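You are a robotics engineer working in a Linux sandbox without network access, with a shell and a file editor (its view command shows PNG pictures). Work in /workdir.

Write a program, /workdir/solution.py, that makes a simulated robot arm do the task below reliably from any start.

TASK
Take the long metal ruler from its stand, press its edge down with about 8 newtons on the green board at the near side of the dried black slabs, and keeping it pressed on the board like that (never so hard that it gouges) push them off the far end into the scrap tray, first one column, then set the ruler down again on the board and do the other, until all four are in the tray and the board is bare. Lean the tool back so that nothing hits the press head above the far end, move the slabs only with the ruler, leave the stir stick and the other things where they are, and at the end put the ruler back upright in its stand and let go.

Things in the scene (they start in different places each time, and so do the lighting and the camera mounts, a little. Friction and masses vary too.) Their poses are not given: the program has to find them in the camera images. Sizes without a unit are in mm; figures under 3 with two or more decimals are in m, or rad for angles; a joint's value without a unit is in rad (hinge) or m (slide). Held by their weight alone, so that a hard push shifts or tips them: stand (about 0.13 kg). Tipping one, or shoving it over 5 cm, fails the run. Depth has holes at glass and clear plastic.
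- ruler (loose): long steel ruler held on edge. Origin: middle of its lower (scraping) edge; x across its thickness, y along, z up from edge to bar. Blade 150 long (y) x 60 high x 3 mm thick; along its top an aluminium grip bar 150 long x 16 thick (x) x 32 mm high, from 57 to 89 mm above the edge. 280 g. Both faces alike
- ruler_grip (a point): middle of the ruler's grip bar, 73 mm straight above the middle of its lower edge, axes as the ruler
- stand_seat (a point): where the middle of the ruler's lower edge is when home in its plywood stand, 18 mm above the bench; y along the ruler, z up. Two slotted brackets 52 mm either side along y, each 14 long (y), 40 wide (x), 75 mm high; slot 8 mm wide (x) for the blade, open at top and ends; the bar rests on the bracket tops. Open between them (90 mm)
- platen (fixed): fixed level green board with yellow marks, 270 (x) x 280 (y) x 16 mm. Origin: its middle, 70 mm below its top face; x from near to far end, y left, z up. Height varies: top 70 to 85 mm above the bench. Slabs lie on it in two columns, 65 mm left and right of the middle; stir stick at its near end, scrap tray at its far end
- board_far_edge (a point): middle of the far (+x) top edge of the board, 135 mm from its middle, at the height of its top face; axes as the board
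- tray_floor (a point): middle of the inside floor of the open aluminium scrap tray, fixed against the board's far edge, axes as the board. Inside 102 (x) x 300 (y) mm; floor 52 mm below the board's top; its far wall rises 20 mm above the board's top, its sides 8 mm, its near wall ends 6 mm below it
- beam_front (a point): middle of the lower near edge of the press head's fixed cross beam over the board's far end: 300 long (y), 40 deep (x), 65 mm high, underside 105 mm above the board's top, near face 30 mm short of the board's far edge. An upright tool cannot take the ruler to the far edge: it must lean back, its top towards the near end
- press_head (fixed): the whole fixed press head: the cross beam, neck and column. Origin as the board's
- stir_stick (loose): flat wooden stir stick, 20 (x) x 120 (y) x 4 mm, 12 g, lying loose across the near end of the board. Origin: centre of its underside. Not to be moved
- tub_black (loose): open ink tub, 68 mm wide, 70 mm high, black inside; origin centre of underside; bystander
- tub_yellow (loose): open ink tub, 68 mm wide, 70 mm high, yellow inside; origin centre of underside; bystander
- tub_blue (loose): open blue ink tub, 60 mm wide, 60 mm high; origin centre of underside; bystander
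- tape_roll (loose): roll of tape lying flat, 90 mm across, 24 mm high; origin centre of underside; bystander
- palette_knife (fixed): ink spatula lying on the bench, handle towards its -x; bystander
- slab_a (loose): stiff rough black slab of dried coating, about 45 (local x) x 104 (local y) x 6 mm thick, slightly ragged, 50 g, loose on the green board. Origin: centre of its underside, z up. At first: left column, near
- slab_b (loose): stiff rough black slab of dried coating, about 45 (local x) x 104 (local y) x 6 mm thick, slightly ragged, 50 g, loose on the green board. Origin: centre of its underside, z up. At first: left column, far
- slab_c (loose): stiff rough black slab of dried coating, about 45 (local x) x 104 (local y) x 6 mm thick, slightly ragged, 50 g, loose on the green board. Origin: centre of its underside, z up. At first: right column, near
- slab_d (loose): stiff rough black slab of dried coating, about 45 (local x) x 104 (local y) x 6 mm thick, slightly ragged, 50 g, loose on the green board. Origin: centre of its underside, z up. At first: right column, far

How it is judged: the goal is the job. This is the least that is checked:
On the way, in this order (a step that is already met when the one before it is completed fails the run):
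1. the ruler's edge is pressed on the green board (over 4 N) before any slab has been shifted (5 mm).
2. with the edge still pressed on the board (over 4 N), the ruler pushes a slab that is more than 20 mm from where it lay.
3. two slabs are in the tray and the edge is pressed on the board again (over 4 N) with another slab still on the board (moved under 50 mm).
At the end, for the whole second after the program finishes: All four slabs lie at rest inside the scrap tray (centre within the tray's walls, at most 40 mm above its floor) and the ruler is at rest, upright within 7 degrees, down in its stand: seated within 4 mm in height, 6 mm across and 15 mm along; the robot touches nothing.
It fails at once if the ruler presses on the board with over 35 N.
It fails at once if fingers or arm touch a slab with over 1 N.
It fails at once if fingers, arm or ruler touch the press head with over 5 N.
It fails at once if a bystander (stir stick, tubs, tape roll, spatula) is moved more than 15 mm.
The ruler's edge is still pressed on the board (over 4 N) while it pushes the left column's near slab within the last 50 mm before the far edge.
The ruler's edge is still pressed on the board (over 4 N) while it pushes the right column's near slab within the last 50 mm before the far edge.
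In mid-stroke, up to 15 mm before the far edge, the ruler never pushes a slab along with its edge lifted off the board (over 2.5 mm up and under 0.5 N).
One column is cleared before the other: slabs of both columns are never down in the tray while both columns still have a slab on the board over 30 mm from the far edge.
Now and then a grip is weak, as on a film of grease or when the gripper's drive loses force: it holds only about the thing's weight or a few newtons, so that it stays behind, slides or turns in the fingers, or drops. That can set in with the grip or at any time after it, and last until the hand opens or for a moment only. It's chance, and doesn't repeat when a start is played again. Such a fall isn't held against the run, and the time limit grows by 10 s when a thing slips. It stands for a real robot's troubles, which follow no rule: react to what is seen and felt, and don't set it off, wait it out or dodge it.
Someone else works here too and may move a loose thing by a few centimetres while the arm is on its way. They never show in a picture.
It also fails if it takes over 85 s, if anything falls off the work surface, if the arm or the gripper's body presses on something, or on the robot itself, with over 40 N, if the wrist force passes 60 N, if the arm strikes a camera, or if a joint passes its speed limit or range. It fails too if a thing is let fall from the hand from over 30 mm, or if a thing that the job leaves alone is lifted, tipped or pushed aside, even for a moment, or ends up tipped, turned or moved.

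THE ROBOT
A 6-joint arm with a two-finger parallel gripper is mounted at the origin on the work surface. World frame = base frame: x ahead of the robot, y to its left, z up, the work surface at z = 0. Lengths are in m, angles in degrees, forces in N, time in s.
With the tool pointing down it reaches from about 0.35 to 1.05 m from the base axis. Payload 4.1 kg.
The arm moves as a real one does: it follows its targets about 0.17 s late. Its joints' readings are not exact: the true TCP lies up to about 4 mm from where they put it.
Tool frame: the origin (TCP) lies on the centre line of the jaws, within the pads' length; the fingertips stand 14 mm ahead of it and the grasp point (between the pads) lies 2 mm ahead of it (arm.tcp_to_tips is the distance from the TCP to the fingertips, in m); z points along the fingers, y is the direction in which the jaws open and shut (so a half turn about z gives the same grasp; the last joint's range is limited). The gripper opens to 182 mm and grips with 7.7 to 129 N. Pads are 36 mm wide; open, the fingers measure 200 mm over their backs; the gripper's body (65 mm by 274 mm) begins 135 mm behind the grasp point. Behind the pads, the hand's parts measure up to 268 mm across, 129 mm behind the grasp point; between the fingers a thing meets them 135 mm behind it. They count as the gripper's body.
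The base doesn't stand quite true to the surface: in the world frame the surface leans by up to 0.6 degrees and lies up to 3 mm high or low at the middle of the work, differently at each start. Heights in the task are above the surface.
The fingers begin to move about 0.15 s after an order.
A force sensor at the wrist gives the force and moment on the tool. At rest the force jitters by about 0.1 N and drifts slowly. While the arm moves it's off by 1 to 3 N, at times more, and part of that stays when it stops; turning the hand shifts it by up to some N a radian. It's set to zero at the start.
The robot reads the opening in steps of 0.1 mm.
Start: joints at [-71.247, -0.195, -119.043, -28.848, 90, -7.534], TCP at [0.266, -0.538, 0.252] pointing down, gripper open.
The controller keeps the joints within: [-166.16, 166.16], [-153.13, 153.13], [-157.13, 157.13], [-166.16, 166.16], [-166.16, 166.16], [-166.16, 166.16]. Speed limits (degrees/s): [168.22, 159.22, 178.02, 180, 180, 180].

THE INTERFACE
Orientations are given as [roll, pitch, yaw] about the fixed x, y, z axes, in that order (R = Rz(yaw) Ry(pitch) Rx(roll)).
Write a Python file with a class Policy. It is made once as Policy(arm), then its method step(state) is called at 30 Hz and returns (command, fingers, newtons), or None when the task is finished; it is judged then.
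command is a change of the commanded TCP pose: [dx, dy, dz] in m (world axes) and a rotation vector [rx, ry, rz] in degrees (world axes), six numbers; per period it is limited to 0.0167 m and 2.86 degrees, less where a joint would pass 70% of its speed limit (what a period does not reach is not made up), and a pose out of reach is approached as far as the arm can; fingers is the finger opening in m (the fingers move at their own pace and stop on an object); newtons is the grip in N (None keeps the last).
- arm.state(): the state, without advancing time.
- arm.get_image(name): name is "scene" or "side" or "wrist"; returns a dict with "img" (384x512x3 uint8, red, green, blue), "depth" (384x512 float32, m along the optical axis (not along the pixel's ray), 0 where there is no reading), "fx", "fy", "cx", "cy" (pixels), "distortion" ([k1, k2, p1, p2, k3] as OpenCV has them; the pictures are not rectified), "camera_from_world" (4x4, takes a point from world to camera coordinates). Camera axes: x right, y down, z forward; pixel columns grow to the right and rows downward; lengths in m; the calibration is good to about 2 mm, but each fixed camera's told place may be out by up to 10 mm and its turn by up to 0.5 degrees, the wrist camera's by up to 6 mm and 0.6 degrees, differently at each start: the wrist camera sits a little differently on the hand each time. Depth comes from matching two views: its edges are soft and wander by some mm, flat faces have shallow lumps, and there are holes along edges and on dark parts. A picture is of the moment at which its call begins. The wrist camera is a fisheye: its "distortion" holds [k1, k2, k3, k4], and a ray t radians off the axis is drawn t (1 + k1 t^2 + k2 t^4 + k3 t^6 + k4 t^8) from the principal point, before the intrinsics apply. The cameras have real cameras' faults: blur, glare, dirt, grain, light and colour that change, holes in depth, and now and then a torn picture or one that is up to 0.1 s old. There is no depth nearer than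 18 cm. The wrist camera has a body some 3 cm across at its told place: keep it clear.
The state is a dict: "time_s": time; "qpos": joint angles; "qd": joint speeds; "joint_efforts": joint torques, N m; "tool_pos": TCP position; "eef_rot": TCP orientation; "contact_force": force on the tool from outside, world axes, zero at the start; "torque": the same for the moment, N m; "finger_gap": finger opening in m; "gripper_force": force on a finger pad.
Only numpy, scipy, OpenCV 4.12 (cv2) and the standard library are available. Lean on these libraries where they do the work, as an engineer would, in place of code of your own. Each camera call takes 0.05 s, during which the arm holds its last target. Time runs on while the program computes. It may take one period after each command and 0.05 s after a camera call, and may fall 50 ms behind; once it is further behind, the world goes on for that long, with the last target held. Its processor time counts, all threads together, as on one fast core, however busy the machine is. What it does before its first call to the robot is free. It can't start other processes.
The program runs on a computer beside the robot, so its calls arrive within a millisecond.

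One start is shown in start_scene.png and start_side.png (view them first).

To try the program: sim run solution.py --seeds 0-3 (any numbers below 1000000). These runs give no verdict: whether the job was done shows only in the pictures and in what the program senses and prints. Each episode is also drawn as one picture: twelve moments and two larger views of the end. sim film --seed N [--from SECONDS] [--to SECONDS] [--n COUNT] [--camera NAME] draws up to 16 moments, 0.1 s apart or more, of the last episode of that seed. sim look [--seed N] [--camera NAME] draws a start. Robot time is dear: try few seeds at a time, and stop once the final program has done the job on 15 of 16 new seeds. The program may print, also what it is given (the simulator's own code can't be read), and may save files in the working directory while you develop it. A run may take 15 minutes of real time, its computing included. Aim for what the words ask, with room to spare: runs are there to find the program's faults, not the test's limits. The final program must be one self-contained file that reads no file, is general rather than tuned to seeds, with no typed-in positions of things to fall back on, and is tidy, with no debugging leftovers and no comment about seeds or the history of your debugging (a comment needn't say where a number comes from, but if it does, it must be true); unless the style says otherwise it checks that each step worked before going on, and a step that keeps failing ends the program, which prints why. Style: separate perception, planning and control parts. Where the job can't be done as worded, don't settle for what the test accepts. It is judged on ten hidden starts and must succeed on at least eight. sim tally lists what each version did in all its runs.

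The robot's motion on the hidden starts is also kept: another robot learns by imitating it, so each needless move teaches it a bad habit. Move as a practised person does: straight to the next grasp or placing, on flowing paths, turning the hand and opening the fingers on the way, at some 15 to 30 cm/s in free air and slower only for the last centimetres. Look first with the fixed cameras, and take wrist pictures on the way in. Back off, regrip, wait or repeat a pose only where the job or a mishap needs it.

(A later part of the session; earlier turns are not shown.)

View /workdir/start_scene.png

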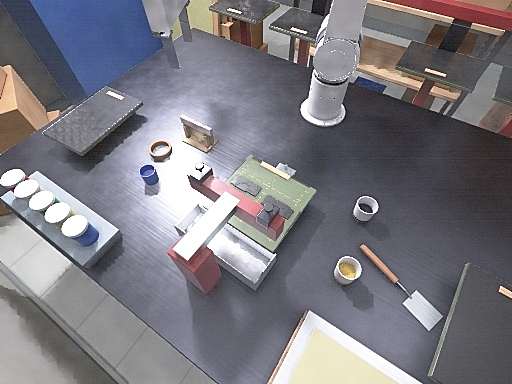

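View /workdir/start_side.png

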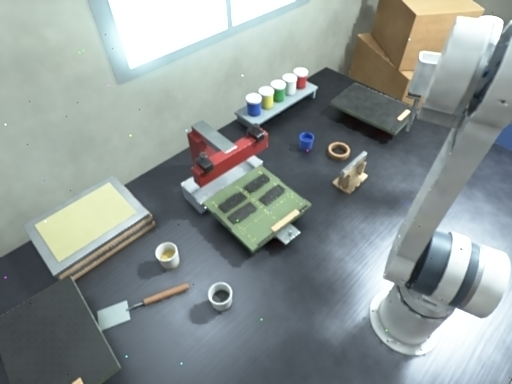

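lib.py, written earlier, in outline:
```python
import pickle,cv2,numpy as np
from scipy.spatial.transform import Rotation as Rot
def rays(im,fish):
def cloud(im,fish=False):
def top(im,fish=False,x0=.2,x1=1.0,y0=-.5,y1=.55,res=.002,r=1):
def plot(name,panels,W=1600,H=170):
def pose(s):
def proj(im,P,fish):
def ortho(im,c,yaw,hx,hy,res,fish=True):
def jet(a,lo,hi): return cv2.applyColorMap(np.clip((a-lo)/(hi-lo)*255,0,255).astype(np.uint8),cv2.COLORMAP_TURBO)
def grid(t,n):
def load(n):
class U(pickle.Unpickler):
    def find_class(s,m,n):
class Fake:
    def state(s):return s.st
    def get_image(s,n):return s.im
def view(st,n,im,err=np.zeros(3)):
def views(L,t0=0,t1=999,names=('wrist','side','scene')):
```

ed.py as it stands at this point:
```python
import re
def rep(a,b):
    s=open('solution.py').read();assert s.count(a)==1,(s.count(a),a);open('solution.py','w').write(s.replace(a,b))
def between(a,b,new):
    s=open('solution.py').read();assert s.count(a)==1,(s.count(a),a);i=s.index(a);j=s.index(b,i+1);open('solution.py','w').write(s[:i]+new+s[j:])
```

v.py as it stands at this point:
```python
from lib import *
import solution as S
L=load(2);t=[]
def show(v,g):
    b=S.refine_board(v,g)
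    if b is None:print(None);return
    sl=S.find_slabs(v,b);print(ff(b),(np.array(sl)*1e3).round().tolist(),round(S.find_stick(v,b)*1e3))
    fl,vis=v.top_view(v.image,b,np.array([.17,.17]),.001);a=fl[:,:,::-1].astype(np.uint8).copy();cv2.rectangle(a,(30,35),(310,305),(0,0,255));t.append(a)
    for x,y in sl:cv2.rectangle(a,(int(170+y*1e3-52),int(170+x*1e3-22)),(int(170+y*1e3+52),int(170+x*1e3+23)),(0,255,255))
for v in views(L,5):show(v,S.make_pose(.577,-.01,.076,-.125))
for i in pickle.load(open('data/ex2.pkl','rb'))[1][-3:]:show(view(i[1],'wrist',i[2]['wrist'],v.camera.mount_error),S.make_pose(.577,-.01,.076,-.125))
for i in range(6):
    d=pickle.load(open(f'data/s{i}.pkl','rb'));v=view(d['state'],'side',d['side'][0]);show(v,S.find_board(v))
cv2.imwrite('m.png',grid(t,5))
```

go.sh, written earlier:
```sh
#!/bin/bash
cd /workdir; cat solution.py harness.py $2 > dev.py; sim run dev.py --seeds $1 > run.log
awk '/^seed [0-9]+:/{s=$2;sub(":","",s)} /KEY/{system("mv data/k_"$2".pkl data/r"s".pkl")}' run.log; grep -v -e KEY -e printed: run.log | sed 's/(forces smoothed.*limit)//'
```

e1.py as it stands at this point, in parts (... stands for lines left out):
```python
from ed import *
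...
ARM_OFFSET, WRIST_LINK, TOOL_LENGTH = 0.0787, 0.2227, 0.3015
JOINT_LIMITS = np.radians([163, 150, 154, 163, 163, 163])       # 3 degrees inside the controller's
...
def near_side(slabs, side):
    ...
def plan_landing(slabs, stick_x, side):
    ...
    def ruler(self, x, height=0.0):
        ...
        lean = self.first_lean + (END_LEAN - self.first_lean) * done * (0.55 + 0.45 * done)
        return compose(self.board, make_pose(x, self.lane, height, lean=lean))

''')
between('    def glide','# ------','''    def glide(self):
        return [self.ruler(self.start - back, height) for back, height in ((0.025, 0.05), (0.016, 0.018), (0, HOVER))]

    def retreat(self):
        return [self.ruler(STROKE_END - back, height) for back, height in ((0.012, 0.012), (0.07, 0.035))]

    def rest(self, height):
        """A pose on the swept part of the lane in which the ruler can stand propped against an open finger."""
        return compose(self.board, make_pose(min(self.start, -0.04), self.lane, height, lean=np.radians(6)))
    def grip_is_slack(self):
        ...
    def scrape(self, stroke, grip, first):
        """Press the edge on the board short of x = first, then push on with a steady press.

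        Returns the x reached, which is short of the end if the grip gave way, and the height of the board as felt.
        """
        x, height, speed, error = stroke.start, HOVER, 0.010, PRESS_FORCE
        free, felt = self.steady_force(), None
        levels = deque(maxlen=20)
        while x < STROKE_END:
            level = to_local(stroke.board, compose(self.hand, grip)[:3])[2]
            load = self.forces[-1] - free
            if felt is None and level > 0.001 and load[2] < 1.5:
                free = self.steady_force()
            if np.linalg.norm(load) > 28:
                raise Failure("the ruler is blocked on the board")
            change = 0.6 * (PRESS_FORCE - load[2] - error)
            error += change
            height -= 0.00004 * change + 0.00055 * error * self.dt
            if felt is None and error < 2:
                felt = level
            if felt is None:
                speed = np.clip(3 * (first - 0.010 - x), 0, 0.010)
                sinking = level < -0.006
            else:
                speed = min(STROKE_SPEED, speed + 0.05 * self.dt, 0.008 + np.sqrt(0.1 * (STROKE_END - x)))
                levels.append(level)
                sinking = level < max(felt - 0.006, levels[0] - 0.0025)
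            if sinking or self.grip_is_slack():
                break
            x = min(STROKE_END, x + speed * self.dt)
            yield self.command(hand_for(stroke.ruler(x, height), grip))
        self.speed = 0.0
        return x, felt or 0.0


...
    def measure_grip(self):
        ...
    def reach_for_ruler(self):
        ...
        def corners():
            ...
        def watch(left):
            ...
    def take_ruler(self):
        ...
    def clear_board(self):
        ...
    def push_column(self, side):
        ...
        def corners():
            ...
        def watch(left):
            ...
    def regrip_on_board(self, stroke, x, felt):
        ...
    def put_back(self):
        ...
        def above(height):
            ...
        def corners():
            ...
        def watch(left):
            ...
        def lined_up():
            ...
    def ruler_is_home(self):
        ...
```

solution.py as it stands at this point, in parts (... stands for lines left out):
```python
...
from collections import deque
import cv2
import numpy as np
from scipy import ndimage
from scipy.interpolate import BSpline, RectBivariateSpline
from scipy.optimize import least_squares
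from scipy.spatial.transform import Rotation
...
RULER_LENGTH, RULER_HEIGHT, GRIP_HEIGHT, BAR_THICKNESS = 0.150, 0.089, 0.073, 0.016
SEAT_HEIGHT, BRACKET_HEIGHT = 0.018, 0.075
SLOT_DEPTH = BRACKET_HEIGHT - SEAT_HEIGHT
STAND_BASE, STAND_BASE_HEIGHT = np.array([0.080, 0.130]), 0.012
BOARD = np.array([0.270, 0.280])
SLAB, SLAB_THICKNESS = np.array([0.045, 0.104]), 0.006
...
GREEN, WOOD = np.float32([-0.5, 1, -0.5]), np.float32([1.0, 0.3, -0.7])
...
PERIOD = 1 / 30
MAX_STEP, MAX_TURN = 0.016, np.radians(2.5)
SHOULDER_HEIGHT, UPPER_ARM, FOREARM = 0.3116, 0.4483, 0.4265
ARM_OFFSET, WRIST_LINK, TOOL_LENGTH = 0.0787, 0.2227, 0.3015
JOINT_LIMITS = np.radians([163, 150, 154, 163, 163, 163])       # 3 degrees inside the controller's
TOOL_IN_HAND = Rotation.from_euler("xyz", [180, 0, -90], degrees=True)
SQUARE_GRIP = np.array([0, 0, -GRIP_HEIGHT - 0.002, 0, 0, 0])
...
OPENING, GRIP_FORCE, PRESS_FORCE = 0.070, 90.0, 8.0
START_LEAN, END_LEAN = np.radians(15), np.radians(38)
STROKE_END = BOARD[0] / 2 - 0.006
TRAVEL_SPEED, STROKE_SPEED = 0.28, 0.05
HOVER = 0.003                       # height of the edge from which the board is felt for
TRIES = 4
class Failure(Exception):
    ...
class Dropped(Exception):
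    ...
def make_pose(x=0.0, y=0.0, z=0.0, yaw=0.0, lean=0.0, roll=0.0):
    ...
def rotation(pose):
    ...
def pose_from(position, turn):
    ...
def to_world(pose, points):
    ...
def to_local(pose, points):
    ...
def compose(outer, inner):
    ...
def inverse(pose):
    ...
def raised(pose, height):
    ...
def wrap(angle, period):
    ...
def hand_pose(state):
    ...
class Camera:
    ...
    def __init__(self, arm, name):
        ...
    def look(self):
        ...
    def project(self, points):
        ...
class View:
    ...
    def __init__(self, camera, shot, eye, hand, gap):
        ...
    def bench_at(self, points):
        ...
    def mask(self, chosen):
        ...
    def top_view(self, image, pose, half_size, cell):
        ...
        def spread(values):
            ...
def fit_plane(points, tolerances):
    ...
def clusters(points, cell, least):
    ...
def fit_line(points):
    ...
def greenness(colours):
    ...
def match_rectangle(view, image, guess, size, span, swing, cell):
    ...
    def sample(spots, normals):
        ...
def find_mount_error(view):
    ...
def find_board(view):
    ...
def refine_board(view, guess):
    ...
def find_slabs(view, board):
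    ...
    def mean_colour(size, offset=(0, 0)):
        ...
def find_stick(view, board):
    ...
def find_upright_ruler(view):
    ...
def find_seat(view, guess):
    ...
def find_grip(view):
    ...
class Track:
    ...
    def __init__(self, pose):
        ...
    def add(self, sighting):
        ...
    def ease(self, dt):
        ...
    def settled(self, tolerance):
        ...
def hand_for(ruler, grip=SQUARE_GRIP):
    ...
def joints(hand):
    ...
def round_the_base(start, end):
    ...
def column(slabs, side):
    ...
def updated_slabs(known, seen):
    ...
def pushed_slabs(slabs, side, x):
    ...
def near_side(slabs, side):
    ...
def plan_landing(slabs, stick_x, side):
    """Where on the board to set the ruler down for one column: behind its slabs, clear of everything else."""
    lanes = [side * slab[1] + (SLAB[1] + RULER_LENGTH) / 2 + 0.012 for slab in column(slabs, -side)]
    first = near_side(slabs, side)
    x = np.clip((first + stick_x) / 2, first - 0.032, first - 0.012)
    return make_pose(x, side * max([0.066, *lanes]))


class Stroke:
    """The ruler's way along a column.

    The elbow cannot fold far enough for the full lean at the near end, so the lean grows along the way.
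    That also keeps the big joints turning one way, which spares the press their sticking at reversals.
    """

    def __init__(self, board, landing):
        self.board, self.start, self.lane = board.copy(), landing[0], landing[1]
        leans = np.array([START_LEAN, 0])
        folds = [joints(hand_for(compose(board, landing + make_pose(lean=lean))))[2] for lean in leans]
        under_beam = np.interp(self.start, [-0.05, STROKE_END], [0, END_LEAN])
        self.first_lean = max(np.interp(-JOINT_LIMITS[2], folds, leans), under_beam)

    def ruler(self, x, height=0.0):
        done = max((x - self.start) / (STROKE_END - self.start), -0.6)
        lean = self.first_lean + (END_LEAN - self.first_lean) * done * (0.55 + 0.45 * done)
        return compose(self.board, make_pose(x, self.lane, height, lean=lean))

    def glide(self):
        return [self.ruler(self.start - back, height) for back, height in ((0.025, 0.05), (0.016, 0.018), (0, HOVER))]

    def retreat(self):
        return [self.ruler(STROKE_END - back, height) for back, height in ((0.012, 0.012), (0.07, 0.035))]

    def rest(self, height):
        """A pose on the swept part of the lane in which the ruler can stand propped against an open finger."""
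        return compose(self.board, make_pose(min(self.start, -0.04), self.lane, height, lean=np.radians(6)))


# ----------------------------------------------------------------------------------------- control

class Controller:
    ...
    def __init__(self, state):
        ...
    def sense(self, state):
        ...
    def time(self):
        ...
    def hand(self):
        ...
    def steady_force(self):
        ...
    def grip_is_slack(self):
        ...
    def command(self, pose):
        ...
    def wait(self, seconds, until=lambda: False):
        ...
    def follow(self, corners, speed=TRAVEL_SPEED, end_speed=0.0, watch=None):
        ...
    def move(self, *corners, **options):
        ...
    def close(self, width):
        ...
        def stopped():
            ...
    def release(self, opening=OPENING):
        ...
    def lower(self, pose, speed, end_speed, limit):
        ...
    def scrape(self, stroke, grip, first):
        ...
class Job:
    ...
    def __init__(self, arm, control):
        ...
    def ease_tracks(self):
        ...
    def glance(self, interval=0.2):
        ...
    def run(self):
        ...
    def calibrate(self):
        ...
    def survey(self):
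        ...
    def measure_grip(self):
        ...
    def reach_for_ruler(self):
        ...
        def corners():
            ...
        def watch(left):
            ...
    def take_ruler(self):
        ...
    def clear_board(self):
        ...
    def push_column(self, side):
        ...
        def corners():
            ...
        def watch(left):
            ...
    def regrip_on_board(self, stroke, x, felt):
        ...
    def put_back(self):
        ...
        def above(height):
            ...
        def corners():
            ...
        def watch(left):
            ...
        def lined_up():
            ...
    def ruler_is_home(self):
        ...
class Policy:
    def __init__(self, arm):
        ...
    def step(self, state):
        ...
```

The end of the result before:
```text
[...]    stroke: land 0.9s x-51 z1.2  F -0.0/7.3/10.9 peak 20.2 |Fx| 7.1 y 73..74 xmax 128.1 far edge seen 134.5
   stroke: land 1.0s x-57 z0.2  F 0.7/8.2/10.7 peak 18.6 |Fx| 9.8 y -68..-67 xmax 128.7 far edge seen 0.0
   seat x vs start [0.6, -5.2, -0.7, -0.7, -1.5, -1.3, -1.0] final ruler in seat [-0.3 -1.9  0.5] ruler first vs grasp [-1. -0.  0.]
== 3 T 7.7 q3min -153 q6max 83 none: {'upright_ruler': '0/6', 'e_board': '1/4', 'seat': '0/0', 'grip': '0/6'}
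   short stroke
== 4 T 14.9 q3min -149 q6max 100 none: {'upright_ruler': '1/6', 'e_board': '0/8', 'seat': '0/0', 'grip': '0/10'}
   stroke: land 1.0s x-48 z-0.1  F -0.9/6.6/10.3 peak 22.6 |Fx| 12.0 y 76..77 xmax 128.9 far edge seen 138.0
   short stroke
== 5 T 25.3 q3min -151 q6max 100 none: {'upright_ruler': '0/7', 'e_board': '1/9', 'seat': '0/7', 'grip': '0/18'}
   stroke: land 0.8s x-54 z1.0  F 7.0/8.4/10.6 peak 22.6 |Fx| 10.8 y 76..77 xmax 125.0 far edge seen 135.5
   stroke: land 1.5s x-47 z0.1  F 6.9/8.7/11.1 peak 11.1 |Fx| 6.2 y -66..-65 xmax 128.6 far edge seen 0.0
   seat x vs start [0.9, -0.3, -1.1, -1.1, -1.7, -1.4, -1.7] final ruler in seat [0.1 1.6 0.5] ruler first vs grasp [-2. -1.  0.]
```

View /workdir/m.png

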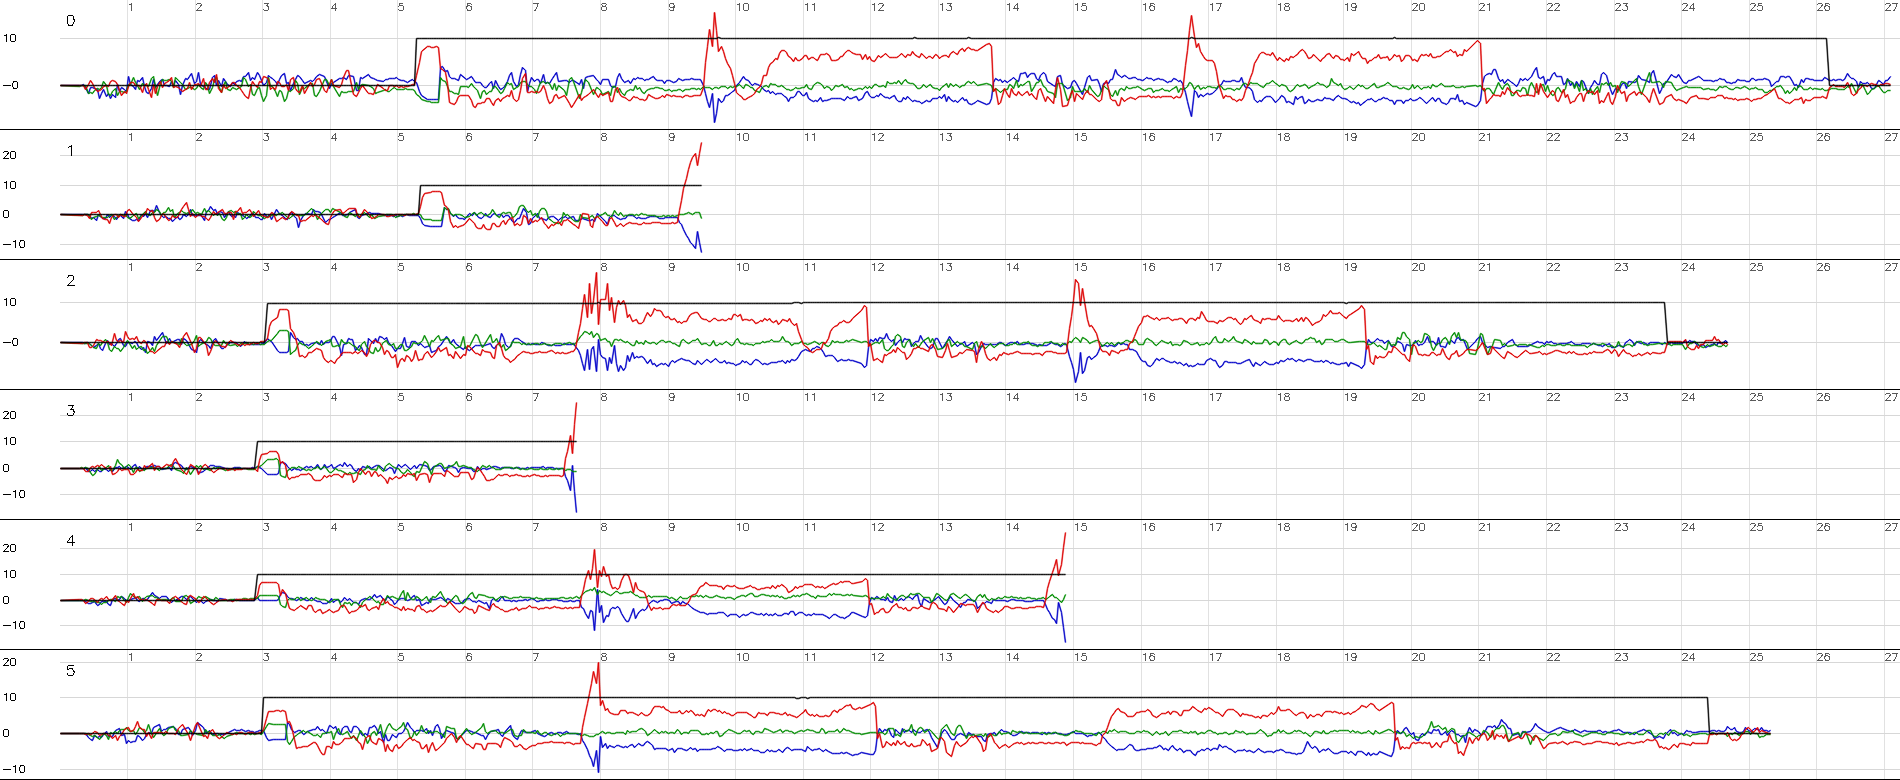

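```bash
cd /workdir; cat > jt.py <<'E'
from lib import *
import sys,solution as S
pan=[]
for a in sys.argv[1:]:
    n,t0,t1=a.split(':');s=[e for e in load(n) if e[0]=='st' and float(t0)<e[1]['time_s']<float(t1)];t=np.array([e[1]['time_s'] for e in s])-float(t0);g=lambda k:np.array([e[1][k] for e in s])
    qc=np.degrees([S.joints(e[2]) for e in s]);q=g('qpos');err=q-np.array([np.interp(t-.185,t,c) for c in qc.T]).T
    pan+=[(a+' F',t,g('contact_force')),('err j1-5',t[6:],np.clip(err[6:,:5],-.8,.8)),('v j3 cmd,act; j2 cmd,act; j4 cmd, act',t,np.clip(np.gradient(np.c_[qc[:,2],q[:,2],qc[:,1],q[:,1],qc[:,3],q[:,3]],t,axis=0),-4,4))]
plot('m.png',pan,W=1900,H=150)
E
python3 jt.py 0:7.5:14 2:5.8:12.3 4:5.8:12.3
```

View /workdir/m.png

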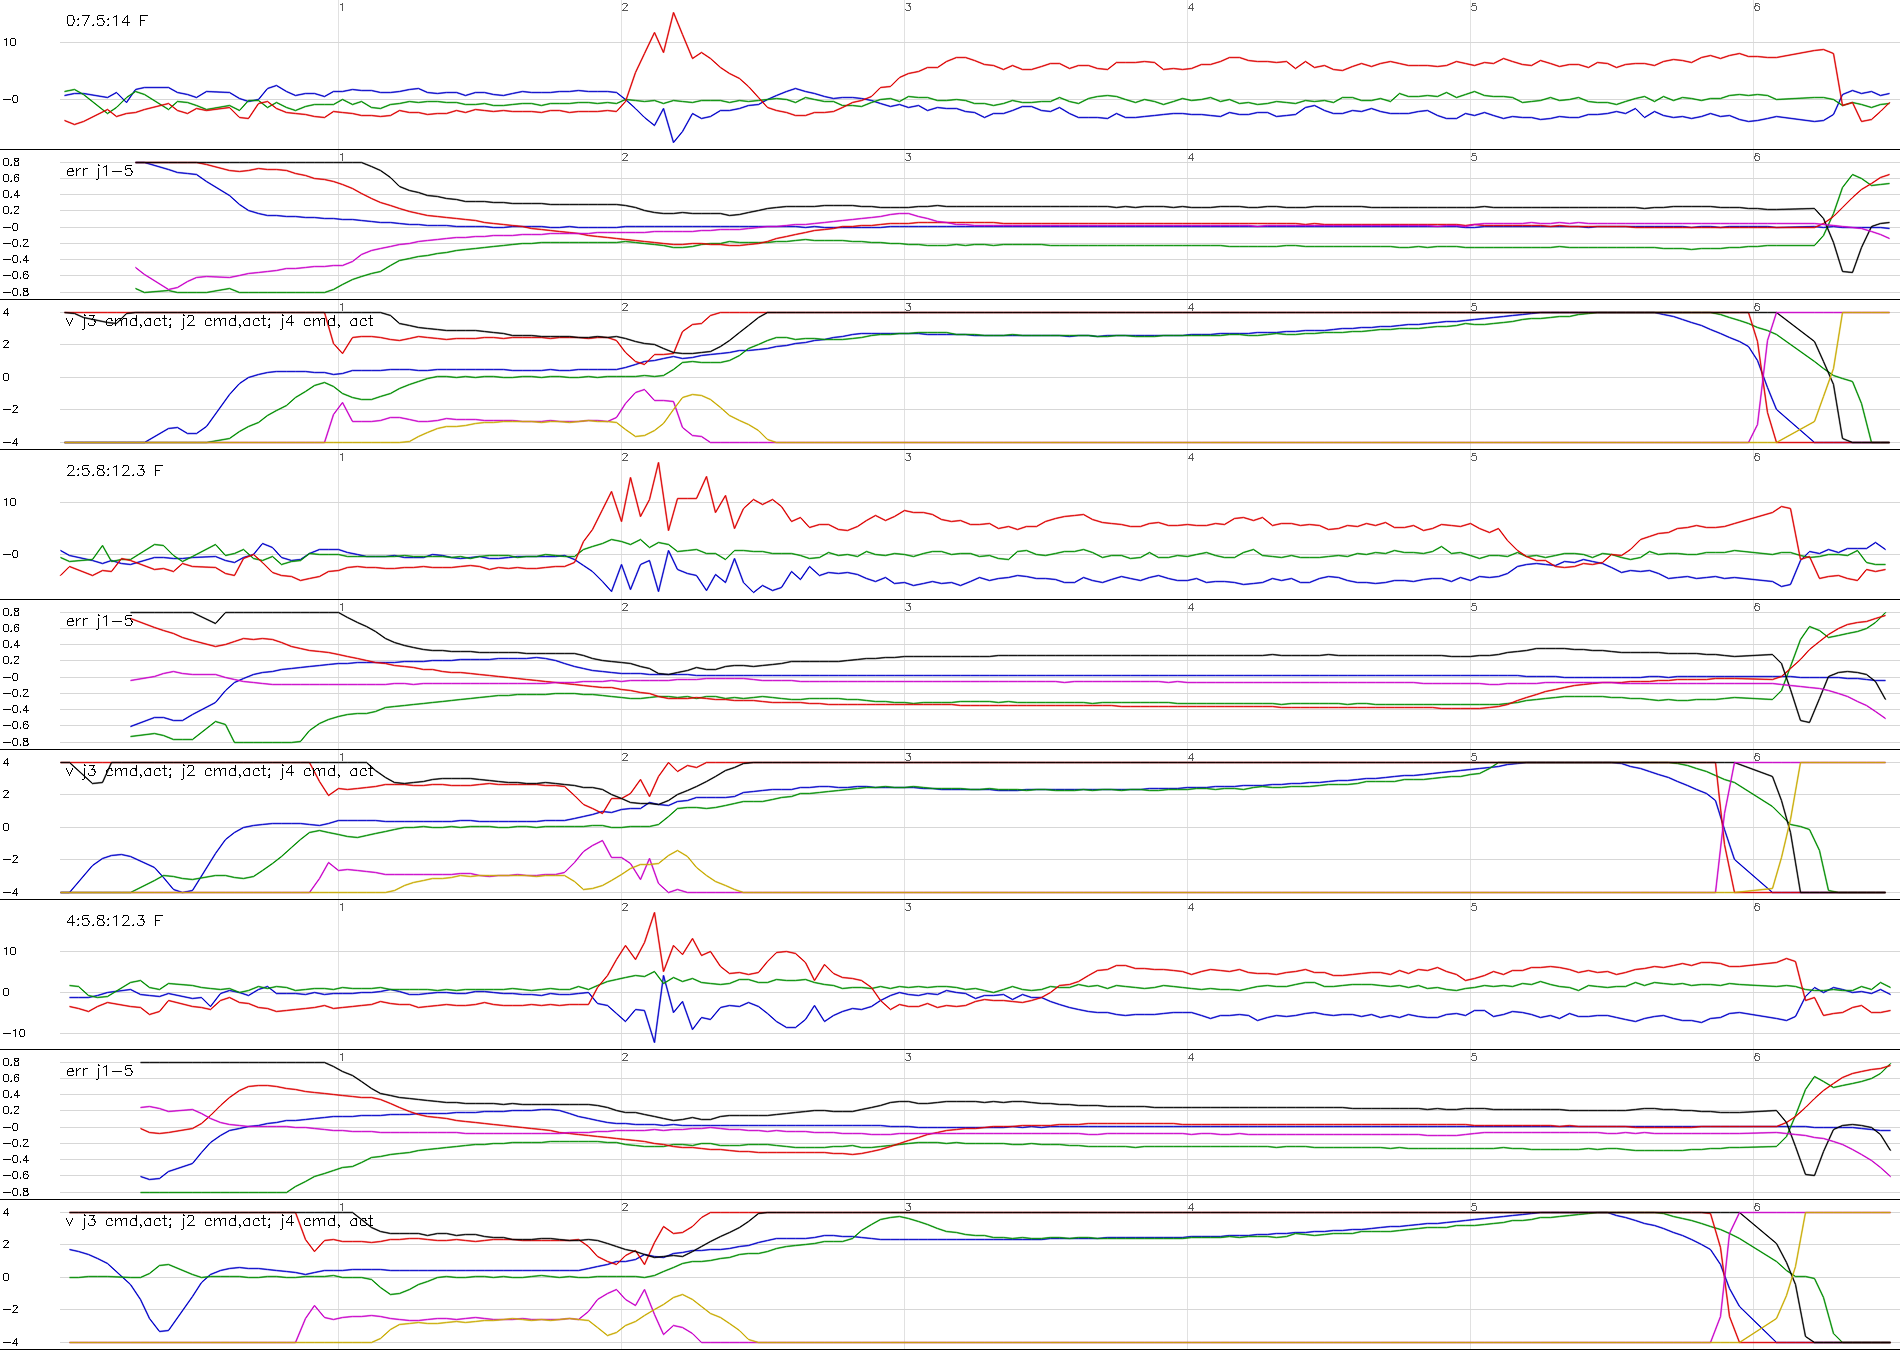

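```bash
cd /workdir; cat > e1.py <<'E'
from ed import *
between('    The elbow cannot fold','    def retreat','''    The elbow cannot fold far enough for the full lean at the near end, so the lean grows along the way.
    The joints stick when they reverse, which would upset the press: the shallow glide sets shoulder, elbow
    and wrist turning before the edge touches, and the growing lean keeps each of them turning the same way.
    """

    GLIDE = (0.032, 0.05), (0.028, 0.016), (0.0, HOVER)     # distance before the landing, height

    def __init__(self, board, landing):
        self.board, self.start, self.lane = board.copy(), landing[0], landing[1]
        back, height = self.GLIDE[1]
        leans = np.array([START_LEAN, 0])
        folds = [joints(hand_for(compose(board, landing + make_pose(-back, 0, height, lean=lean))))[2] for lean in leans]
        under_beam = np.interp(self.start, [-0.05, STROKE_END], [0, END_LEAN])
        self.first_lean = max(np.interp(-JOINT_LIMITS[2], folds, leans), under_beam)

    def ruler(self, x, height=0.0):
        done = max((x - self.start) / (STROKE_END - self.start), 0)
        lean = self.first_lean + (END_LEAN - self.first_lean) * done ** 1.35
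        return compose(self.board, make_pose(x, self.lane, height, lean=lean))

    def glide(self):
        return [self.ruler(self.start - back, height) for back, height in self.GLIDE]

''')
rep('''            if np.linalg.norm(load) > 28:
                raise Failure("the ruler is blocked on the board")
''','')
rep('0.00055 * error','0.00045 * error')
rep('''                speed = min(STROKE_SPEED, speed + 0.05 * self.dt, 0.008 + np.sqrt(0.1 * (STROKE_END - x)))
''','''                speed += (0.05 if error < 3.5 else -0.1) * self.dt
                speed = np.clip(speed, 0.008, min(STROKE_SPEED, 0.008 + np.sqrt(0.07 * (STROKE_END - x))))
''')
rep('''            if sinking or self.grip_is_slack():
''','''            if sinking or self.grip_is_slack() or np.linalg.norm(load) > 26:
''')
E
python3 e1.py; ./go.sh 1-4; python3 sm.py 1 2 3 4
```

View /workdir/m.png

```text
seed 1: ran (28.85 s)
  peaks : {'wrist_N': 9.37, 'joint_speed': 0.33}
seed 2: ran (27.68 s)
  peaks : {'wrist_N': 10.45, 'joint_speed': 0.41}
seed 3: ran (30.42 s)
  peaks : {'wrist_N': 38.5, 'joint_speed': 0.41}
    The blade has missed the slots: trying again.
    The blade has missed the slots: trying again.
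seed 4: ran (27.28 s)
  peaks : {'wrist_N': 10.85, 'joint_speed': 0.37}
seed 1 drawn, picture: /workdir/pics/film_20_1.png
seed 2 drawn, picture: /workdir/pics/film_20_2.png
seed 3 drawn, picture: /workdir/pics/film_20_3.png
seed 4 drawn, picture: /workdir/pics/film_20_4.png
4 run
== 1 T 27.5 q3min -153 q6max 104 none: {'upright_ruler': '1/7', 'e_board': '0/8', 'seat': '3/7', 'grip': '0/17'}
   stroke: land 1.5s x-49 z1.0  F 6.6/8.5/9.8 peak 9.8 |Fx| 6.3 y 71..76 xmax 128.6 far edge seen 133.5
   stroke: land 1.1s x-49 z1.7  F 6.9/8.4/10.8 peak 10.8 |Fx| 6.1 y -69..-66 xmax 128.5 far edge seen 0.0
   seat x vs start [-2.6, -3.0, -3.1, -3.3] final ruler in seat [ 1.3  1.1 -0.1] ruler first vs grasp [-0. -0. -1.]
== 2 T 26.3 q3min -153 q6max 98 none: {'upright_ruler': '0/7', 'e_board': '0/8', 'seat': '0/7', 'grip': '0/17'}
   stroke: land 2.2s x-38 z1.2  F 3.0/7.1/9.1 peak 9.1 |Fx| 5.1 y 75..75 xmax 127.8 far edge seen 135.5
   stroke: land 1.7s x-44 z0.4  F 7.1/8.7/10.7 peak 10.7 |Fx| 6.5 y -68..-67 xmax 128.6 far edge seen 0.0
   seat x vs start [0.8, -0.1, -0.8, -0.7, -1.0, -1.5, -1.2] final ruler in seat [-0.1 -0.3  0.5] ruler first vs grasp [-2. -1.  0.]
== 3 T 29.1 q3min -153 q6max 86 none: {'upright_ruler': '0/7', 'e_board': '1/8', 'seat': '0/19', 'grip': '0/29'}
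   stroke: land 1.7s x-45 z-0.2  F 8.3/9.7/11.6 peak 11.6 |Fx| 7.2 y 72..75 xmax 128.5 far edge seen 132.5
   stroke: land 1.6s x-54 z0.3  F 0.9/9.8/21.0 peak 21.0 |Fx| 11.3 y -69..-68 xmax 128.2 far edge seen 0.0
   seat x vs start [2.1, 4.8, 2.2, 2.3, 2.0, 2.2, 1.9, 2.3, 1.9, 2.6, 2.6, 2.7, 1.7, 2.4, 2.3, 2.4, 2.1, 2.1, 2.5] final ruler in seat [-5.   1.6 -0.3] ruler first vs grasp [-2. -1. -1.]
== 4 T 25.9 q3min -151 q6max 100 none: {'upright_ruler': '1/7', 'e_board': '0/8', 'seat': '0/7', 'grip': '0/17'}
   stroke: land 1.8s x-40 z-0.2  F 6.8/8.6/10.3 peak 10.3 |Fx| 6.9 y 77..77 xmax 128.7 far edge seen 140.0
   stroke: land 1.3s x-47 z1.0  F 7.2/8.8/10.3 peak 10.3 |Fx| 7.1 y -68..-67 xmax 129.0 far edge seen 0.0
   seat x vs start [0.4, 1.3, -0.6, -1.0, -0.8, -0.4, -1.4] final ruler in seat [ 2.  -1.2 -0.1] ruler first vs grasp [-0.  3. -0.]
```

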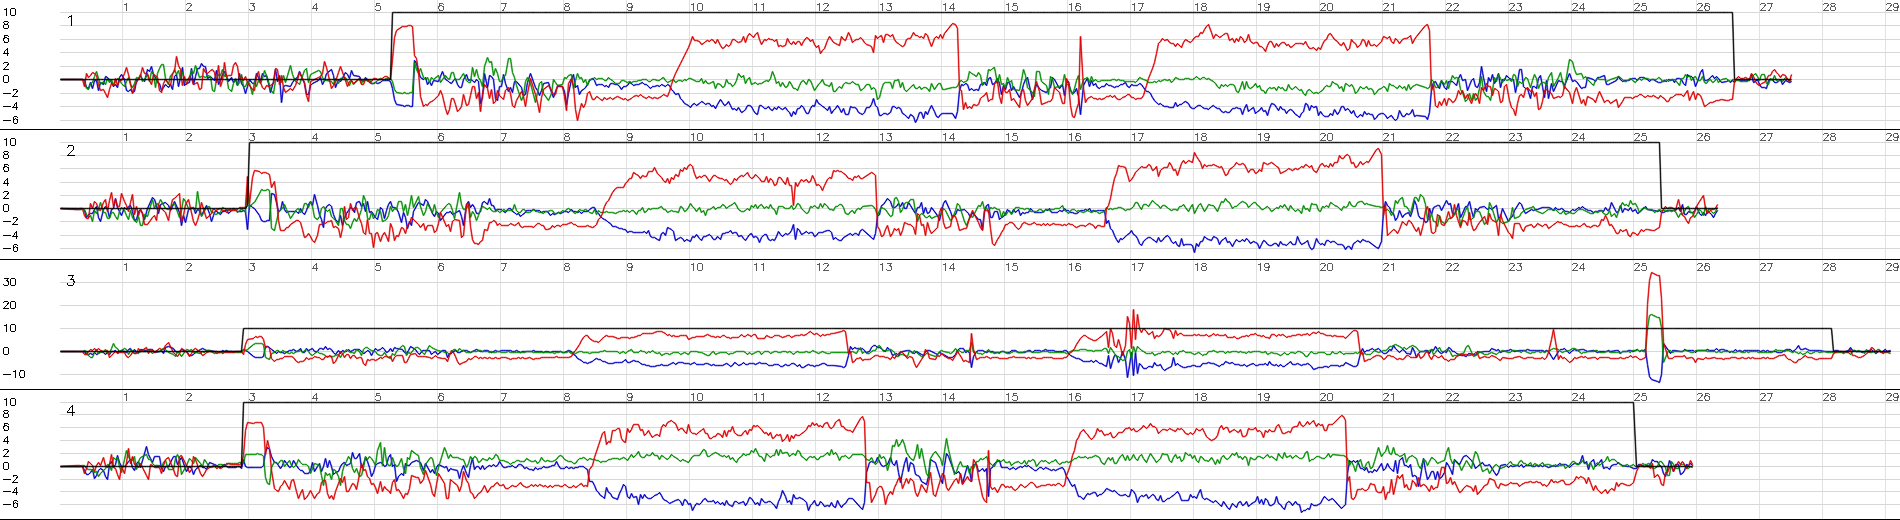

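```bash
cd /workdir; python3 jt.py 3:13.8:19 2:6:13; cat > v.py <<'E'
from lib import *
import solution as S
t=[];u=[];w=[];d=[]
for n in (0,1,2,3,4,5):
    L=load(n);c=[e for e in L if e[0]=='call' and e[2]=='find_seat' and e[4] is not None][-2];v=views(L,c[1]-.001,c[1]+.001)[0]
    b=c[4].copy();b[2]=v.bench_at(b)+.012
    fl,vis=v.top_view(v.image,b,np.array([.075,.08]),.0005);a=fl[:,:,::-1].astype(np.uint8).copy()
    h=np.full(v.image.shape[:2],-.02,np.float32);h.flat[v.pixels]=v.heights
    b2=b.copy();b2[2]+=.063
    for im,l in((a,t),(jet(fl@S.WOOD,0,220),u),(jet(v.top_view(h,b,np.array([.075,.08]),.0005)[0],-.02,.08),d)):
        for y in(70,230):cv2.line(im,(0,y),(90,y),(0,0,255));cv2.line(im,(280,y),(320,y),(0,0,255))
        l.append(im)
    s=[e for e in L if e[0]=='st'];te=next(b[1]['time_s'] for a,b in zip(s,s[1:]) if 'scrape' in a[3] and 'scrape' not in b[3]);v=views(L,te-.01,te+.01)[0]
    B=np.median([e[4] for e in L if e[0]=='call' and e[2]=='refine_board' and e[1]<te and e[4] is not None][-3:],0)
    a=v.top_view(v.image,S.compose(B,S.make_pose(.1)),np.array([.15,.16]),.001)[0][:,:,::-1].astype(np.uint8).copy();cv2.line(a,(0,185),(60,185),(0,0,255));w.append(a)
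cv2.imwrite('m2.png',grid(t+u+d+w,6))
E
python3 v.py
```

View /workdir/m.png

View /workdir/m2.png

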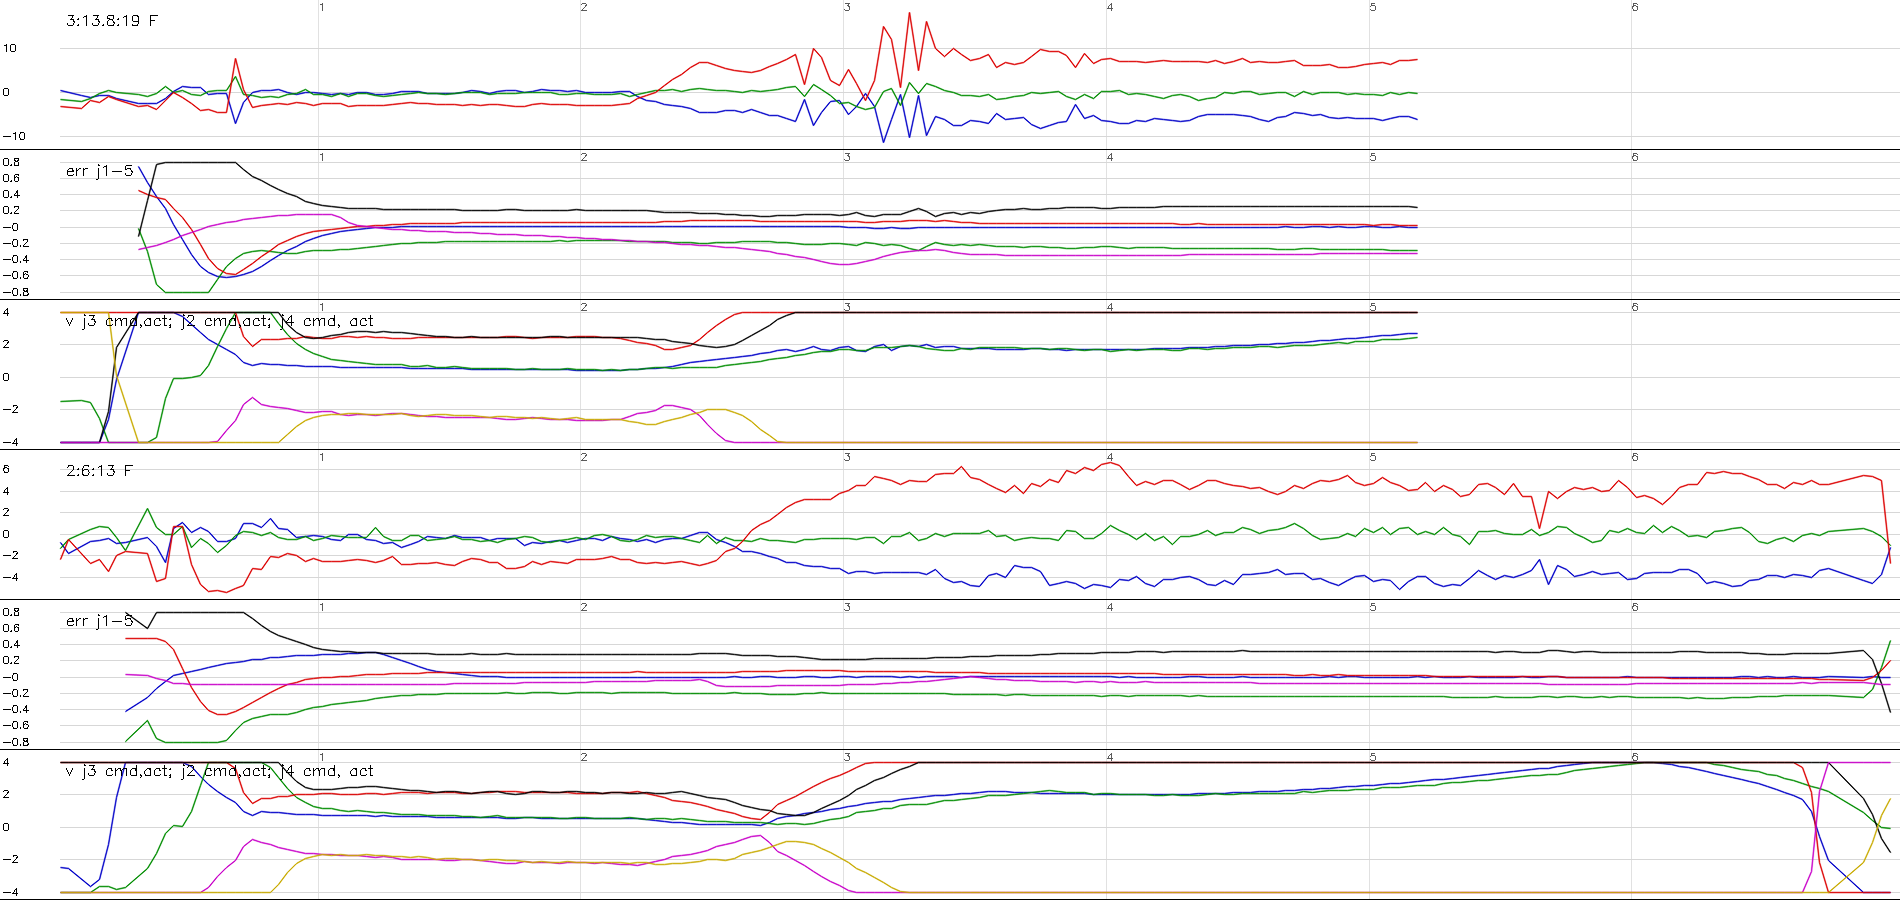

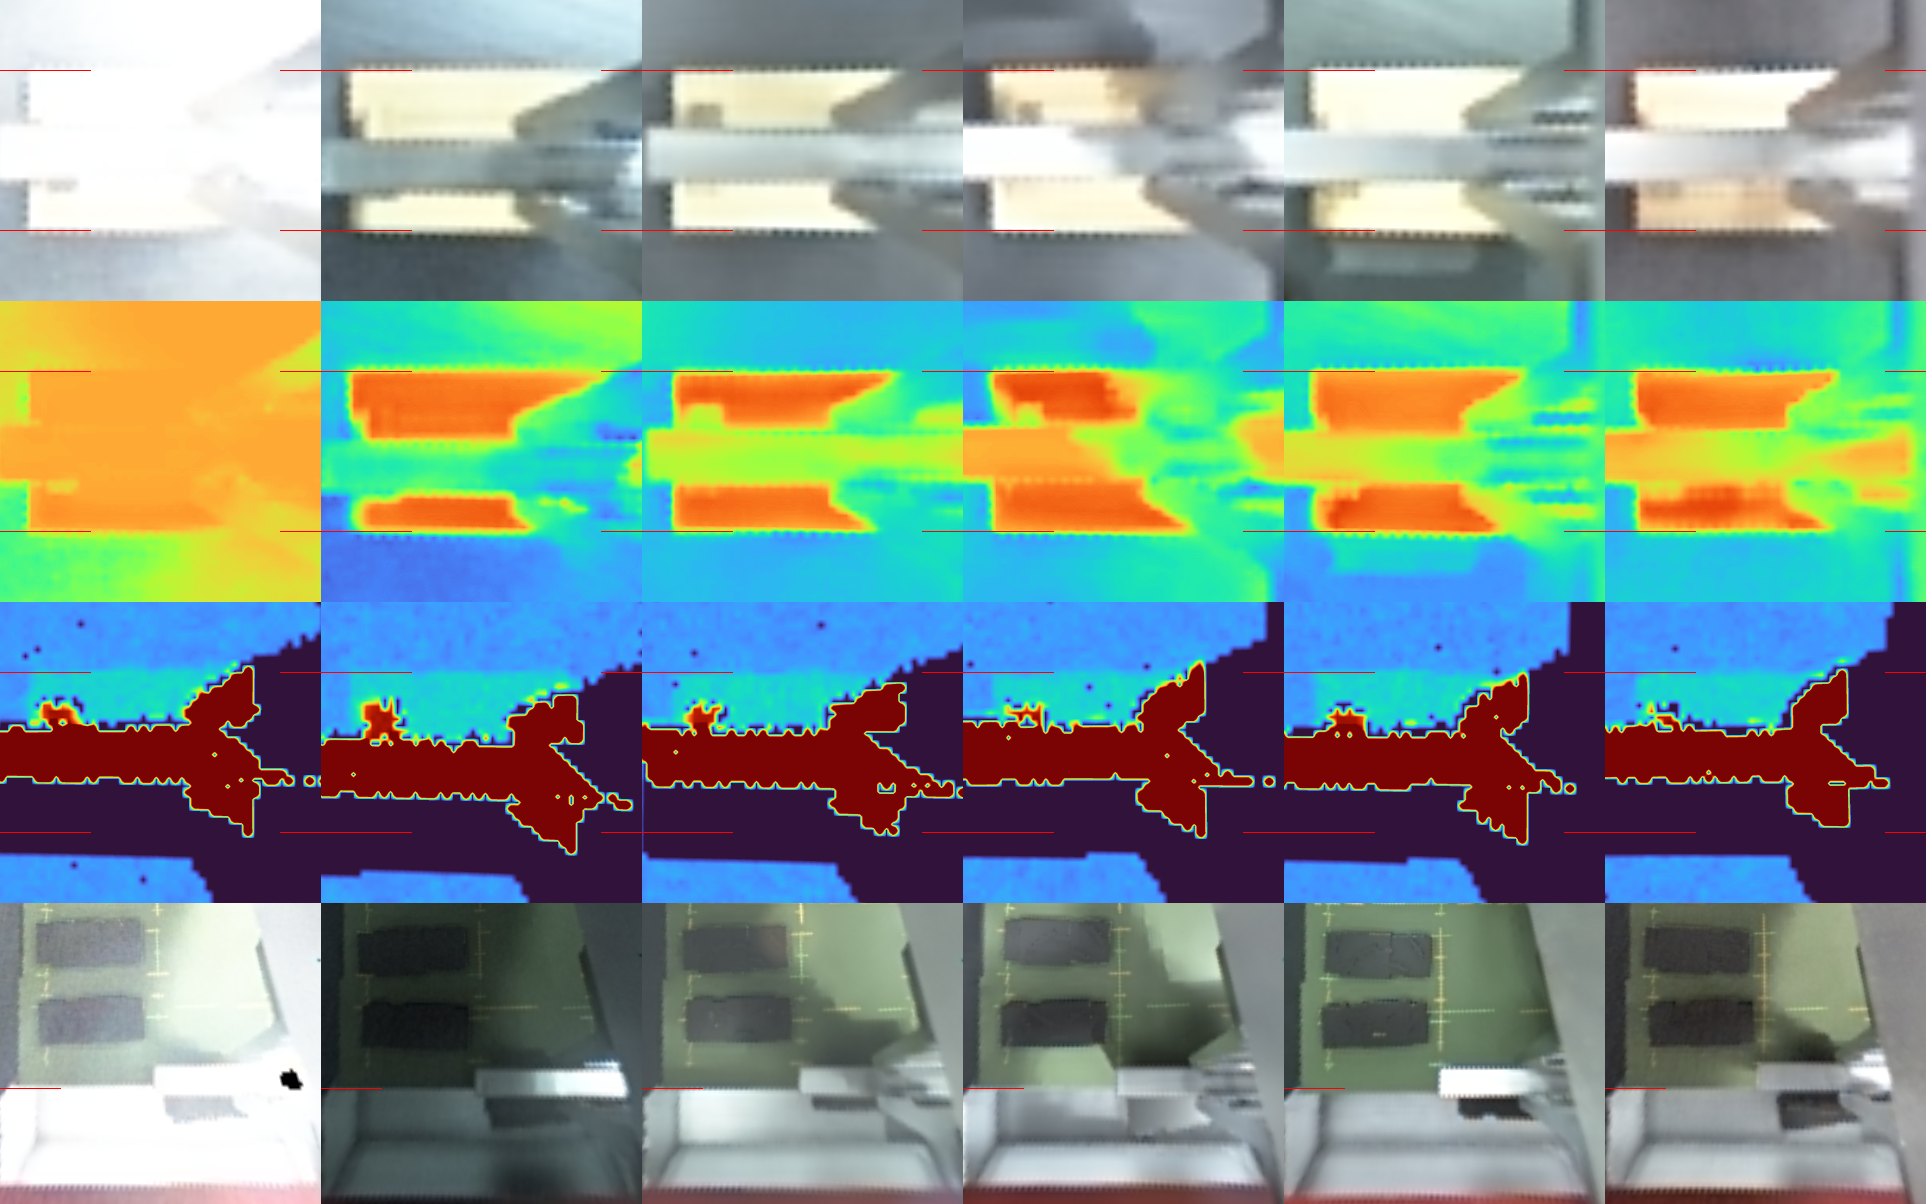

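```bash
cd /workdir; cat > lo.py <<'E'
from lib import *
import solution as S,sys
for n in sys.argv[1:]:
    L=load(n);s=[e for e in L if e[0]=='st'];i=next(k for k,e in enumerate(s) if e[1]['gripper_force']>50);G=s[i][2];E=lambda e:S.to_local(G,S.compose(S.hand_pose(e[1]),S.SQUARE_GRIP)[:3])*1e3+[0,0,75]
    P=np.array([E(e) for e in s[i:i+45]]);print(n,'out x@z',np.interp([1.5,3,6,10,15,20,30,40,50,57],np.maximum.accumulate(P[:,2]),P[:,0]).round(1))
    j=max(k for k,e in enumerate(s) if e[1]['gripper_force']>50);P=np.array([E(e) for e in s[j:j-70:-1]]);print('   in x@z',np.interp([1.5,3,6,10,15,20,30,40,50,57],np.maximum.accumulate(P[:,2]),P[:,0]).round(1))
    rel=lambda r:None if r is None else (round(float(S.to_local(G,r[:3])[0]*1e3),1),round(float(np.degrees(r[3]-G[3])),1))
    V=views(L,1,s[i][1]['time_s']+1.2,('wrist',))
    print('   bar ',[rel(S.find_upright_ruler(v)) for v in V[1:-2]]);print('   base',[rel(S.find_seat(v,G)) for v in V[1:]],'tilt',np.degrees(V[-1].bench[:2]).round(2))
    print('   back',[rel(e[4]) for e in L if e[0]=='call' and e[2]=='find_seat'][:9], 'bar end',[rel(e[4]) for e in L if e[0]=='call' and e[2]=='find_upright_ruler'][-1])
    o=[]
    for v in views(L,s[i][1]['time_s']+1.2,13,('wrist',))[:4]:
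        p=np.gradient(v.top_view(v.image,S.compose(v.hand,S.make_pose(0,-.055,.013)),np.array([.014,.015]),.00025)[0].mean((1,2)));x=np.linspace(-14,14,len(p));a=np.maximum(p-.5*p.max(),0);b=np.maximum(-p+.5*p.min(),0);o.append((a@x/a.sum()+b@x/b.sum())/2)
    print('   held bar x',np.round(o,1))
E
python3 lo.py 0 1 2 3 4 5
```

```text
0 out x@z [-2.4 -4.8 -4.4 -3.1 -1.6 -3.4 -3.7 -3.6 -3.4 -3.2]
   in x@z [-1.  -1.  -1.8 -1.9 -1.8 -1.5 -1.  -0.3 -0.4 -1.2]
   bar  [(-0.7, 1.0), (-0.0, 0.8), (0.1, -0.1), (-0.1, -0.4), (-3.0, 1.2)]
   base [None, (-0.1, 0.0), None, None, None, (-0.2, 0.6), None] tilt [0.7 0.5]
   back [None, None, (-0.6, 0.4), (-1.2, 0.1), (-1.3, 0.2), (-1.9, 1.6), (-0.3, 0.3), (-1.8, 0.1)] bar end (-0.5, 1.0)
   held bar x [3.5 2.2 4.5 4.5]
1 out x@z [-2.7 -4.7 -4.4 -2.8 -0.9 -2.7 -2.5 -2.1 -1.8 -1.5]
   in x@z [-2.5 -2.9 -3.8 -4.  -3.8 -3.4 -2.7 -1.8 -1.8 -2.8]
   bar  [(-0.2, -0.2), (-0.3, 0.6), (-0.0, -0.0), (-0.0, 0.1), (0.4, -0.2)]
   base [(-1.7, -0.1), (-1.1, 0.1), (0.1, -1.9), (-1.2, 0.7), (-0.9, 0.0), (-0.6, -0.0), (-3.3, 0.3)] tilt [-0.14  0.26]
   back [None, None, None, (-2.6, 0.3), (-3.0, 0.7), (-3.1, 0.5), (-3.3, 0.3)] bar end (-2.0, -0.1)
   held bar x [2.4 2.8 2.7 2.8]
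2 out x@z [-1.1 -3.  -2.8 -1.6 -0.1 -1.5 -1.4 -0.9 -0.5 -0.2]
   in x@z [-0.7 -1.  -1.7 -1.9 -1.6 -1.3 -0.8 -0.1 -0.  -0.8]
   bar  [(-0.6, 0.2), (-0.1, -0.7), (0.6, 0.3), (-0.1, -0.3), (-0.6, 0.6)]
   base [(-1.0, 0.1), (-0.9, 0.3), (-0.4, -0.0), (-0.2, 0.1), (-0.1, 0.0), (0.0, -0.1), (-1.1, -0.1)] tilt [0.06 0.18]
   back [(0.8, -0.2), (-0.1, -0.9), (-0.8, 0.1), (-0.7, -1.1), (-1.0, -0.9), (-1.5, -0.2), (-1.2, -0.5)] bar end (-1.2, -1.0)
   held bar x [1.6 3.1 6.9 2.7]
3 out x@z [-1.  -2.5 -2.3 -1.3 -0.1 -1.2 -1.  -0.5 -0.2  0.1]
   in x@z [-2.3 -2.6 -2.9 -3.  -2.7 -2.5 -2.1 -1.5 -1.5 -2. ]
   bar  [(-0.1, 0.1), (0.9, 0.1), (-0.7, 0.7), (0.4, -0.1), (-0.5, -0.6)]
   base [(1.9, -0.6), (2.9, -0.7), (2.3, -1.3), (2.1, -0.6), (1.5, -1.1), (1.6, -0.2), (1.2, -0.8)] tilt [1.02 0.16]
   back [(1.6, -0.4), (4.3, -0.3), (1.6, -0.4), (1.8, -1.2), (1.5, -0.3), (1.7, -0.7), (1.4, -0.5), (1.7, -0.8), (1.3, -0.9)] bar end (-2.9, -1.2)
   held bar x [ 3.3 -3.3  3.3  2.9]
4 out x@z [-0.7 -1.9 -1.7 -0.9  0.  -0.8 -0.7 -0.4 -0.1  0.1]
   in x@z [-0.9 -1.1 -1.5 -1.5 -1.4 -1.3 -1.  -0.5 -0.6 -1. ]
   bar  [(-0.6, 0.6), (0.6, -0.8), (0.2, 0.3), (-0.3, -0.2), (-0.3, 0.2)]
   base [(-1.7, 1.5), (-1.8, 0.5), (-1.0, 0.5), (-1.6, -0.0), (-1.0, 0.5), (-0.9, -0.3), (-1.3, -0.2)] tilt [-0.08 -0.1 ]
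   back [(0.1, -0.2), (1.0, 0.1), (-0.9, -0.0), (-1.2, -0.2), (-1.1, 0.8), (-0.7, 0.4), (-1.7, 0.1)] bar end (0.3, 0.7)
   held bar x [3.  3.  3.  3.1]
5 out x@z [-1.3 -3.1 -3.  -1.8 -0.2 -2.  -1.9 -1.5 -0.9 -0.4]
   in x@z [-1.2 -1.5 -2.2 -2.4 -2.2 -1.9 -1.4 -0.6 -0.5 -1.3]
   bar  [(0.3, -0.2), (0.6, -0.5), (0.0, 0.3), (-0.0, -0.2), (-0.2, 1.0)]
   base [None, (0.1, -0.9), (-0.0, -0.4), (-0.2, -0.6), (-0.0, 0.4), (0.1, -1.0), (-1.5, -0.0)] tilt [0.16 0.29]
   back [(0.8, -0.6), (-0.3, 0.4), (-1.2, 0.5), (-1.2, -0.9), (-1.8, -0.1), (-1.5, -0.6), (-1.8, -0.3)] bar end (-1.6, -0.2)
   held bar x [3.  3.  3.1 2.7]
```

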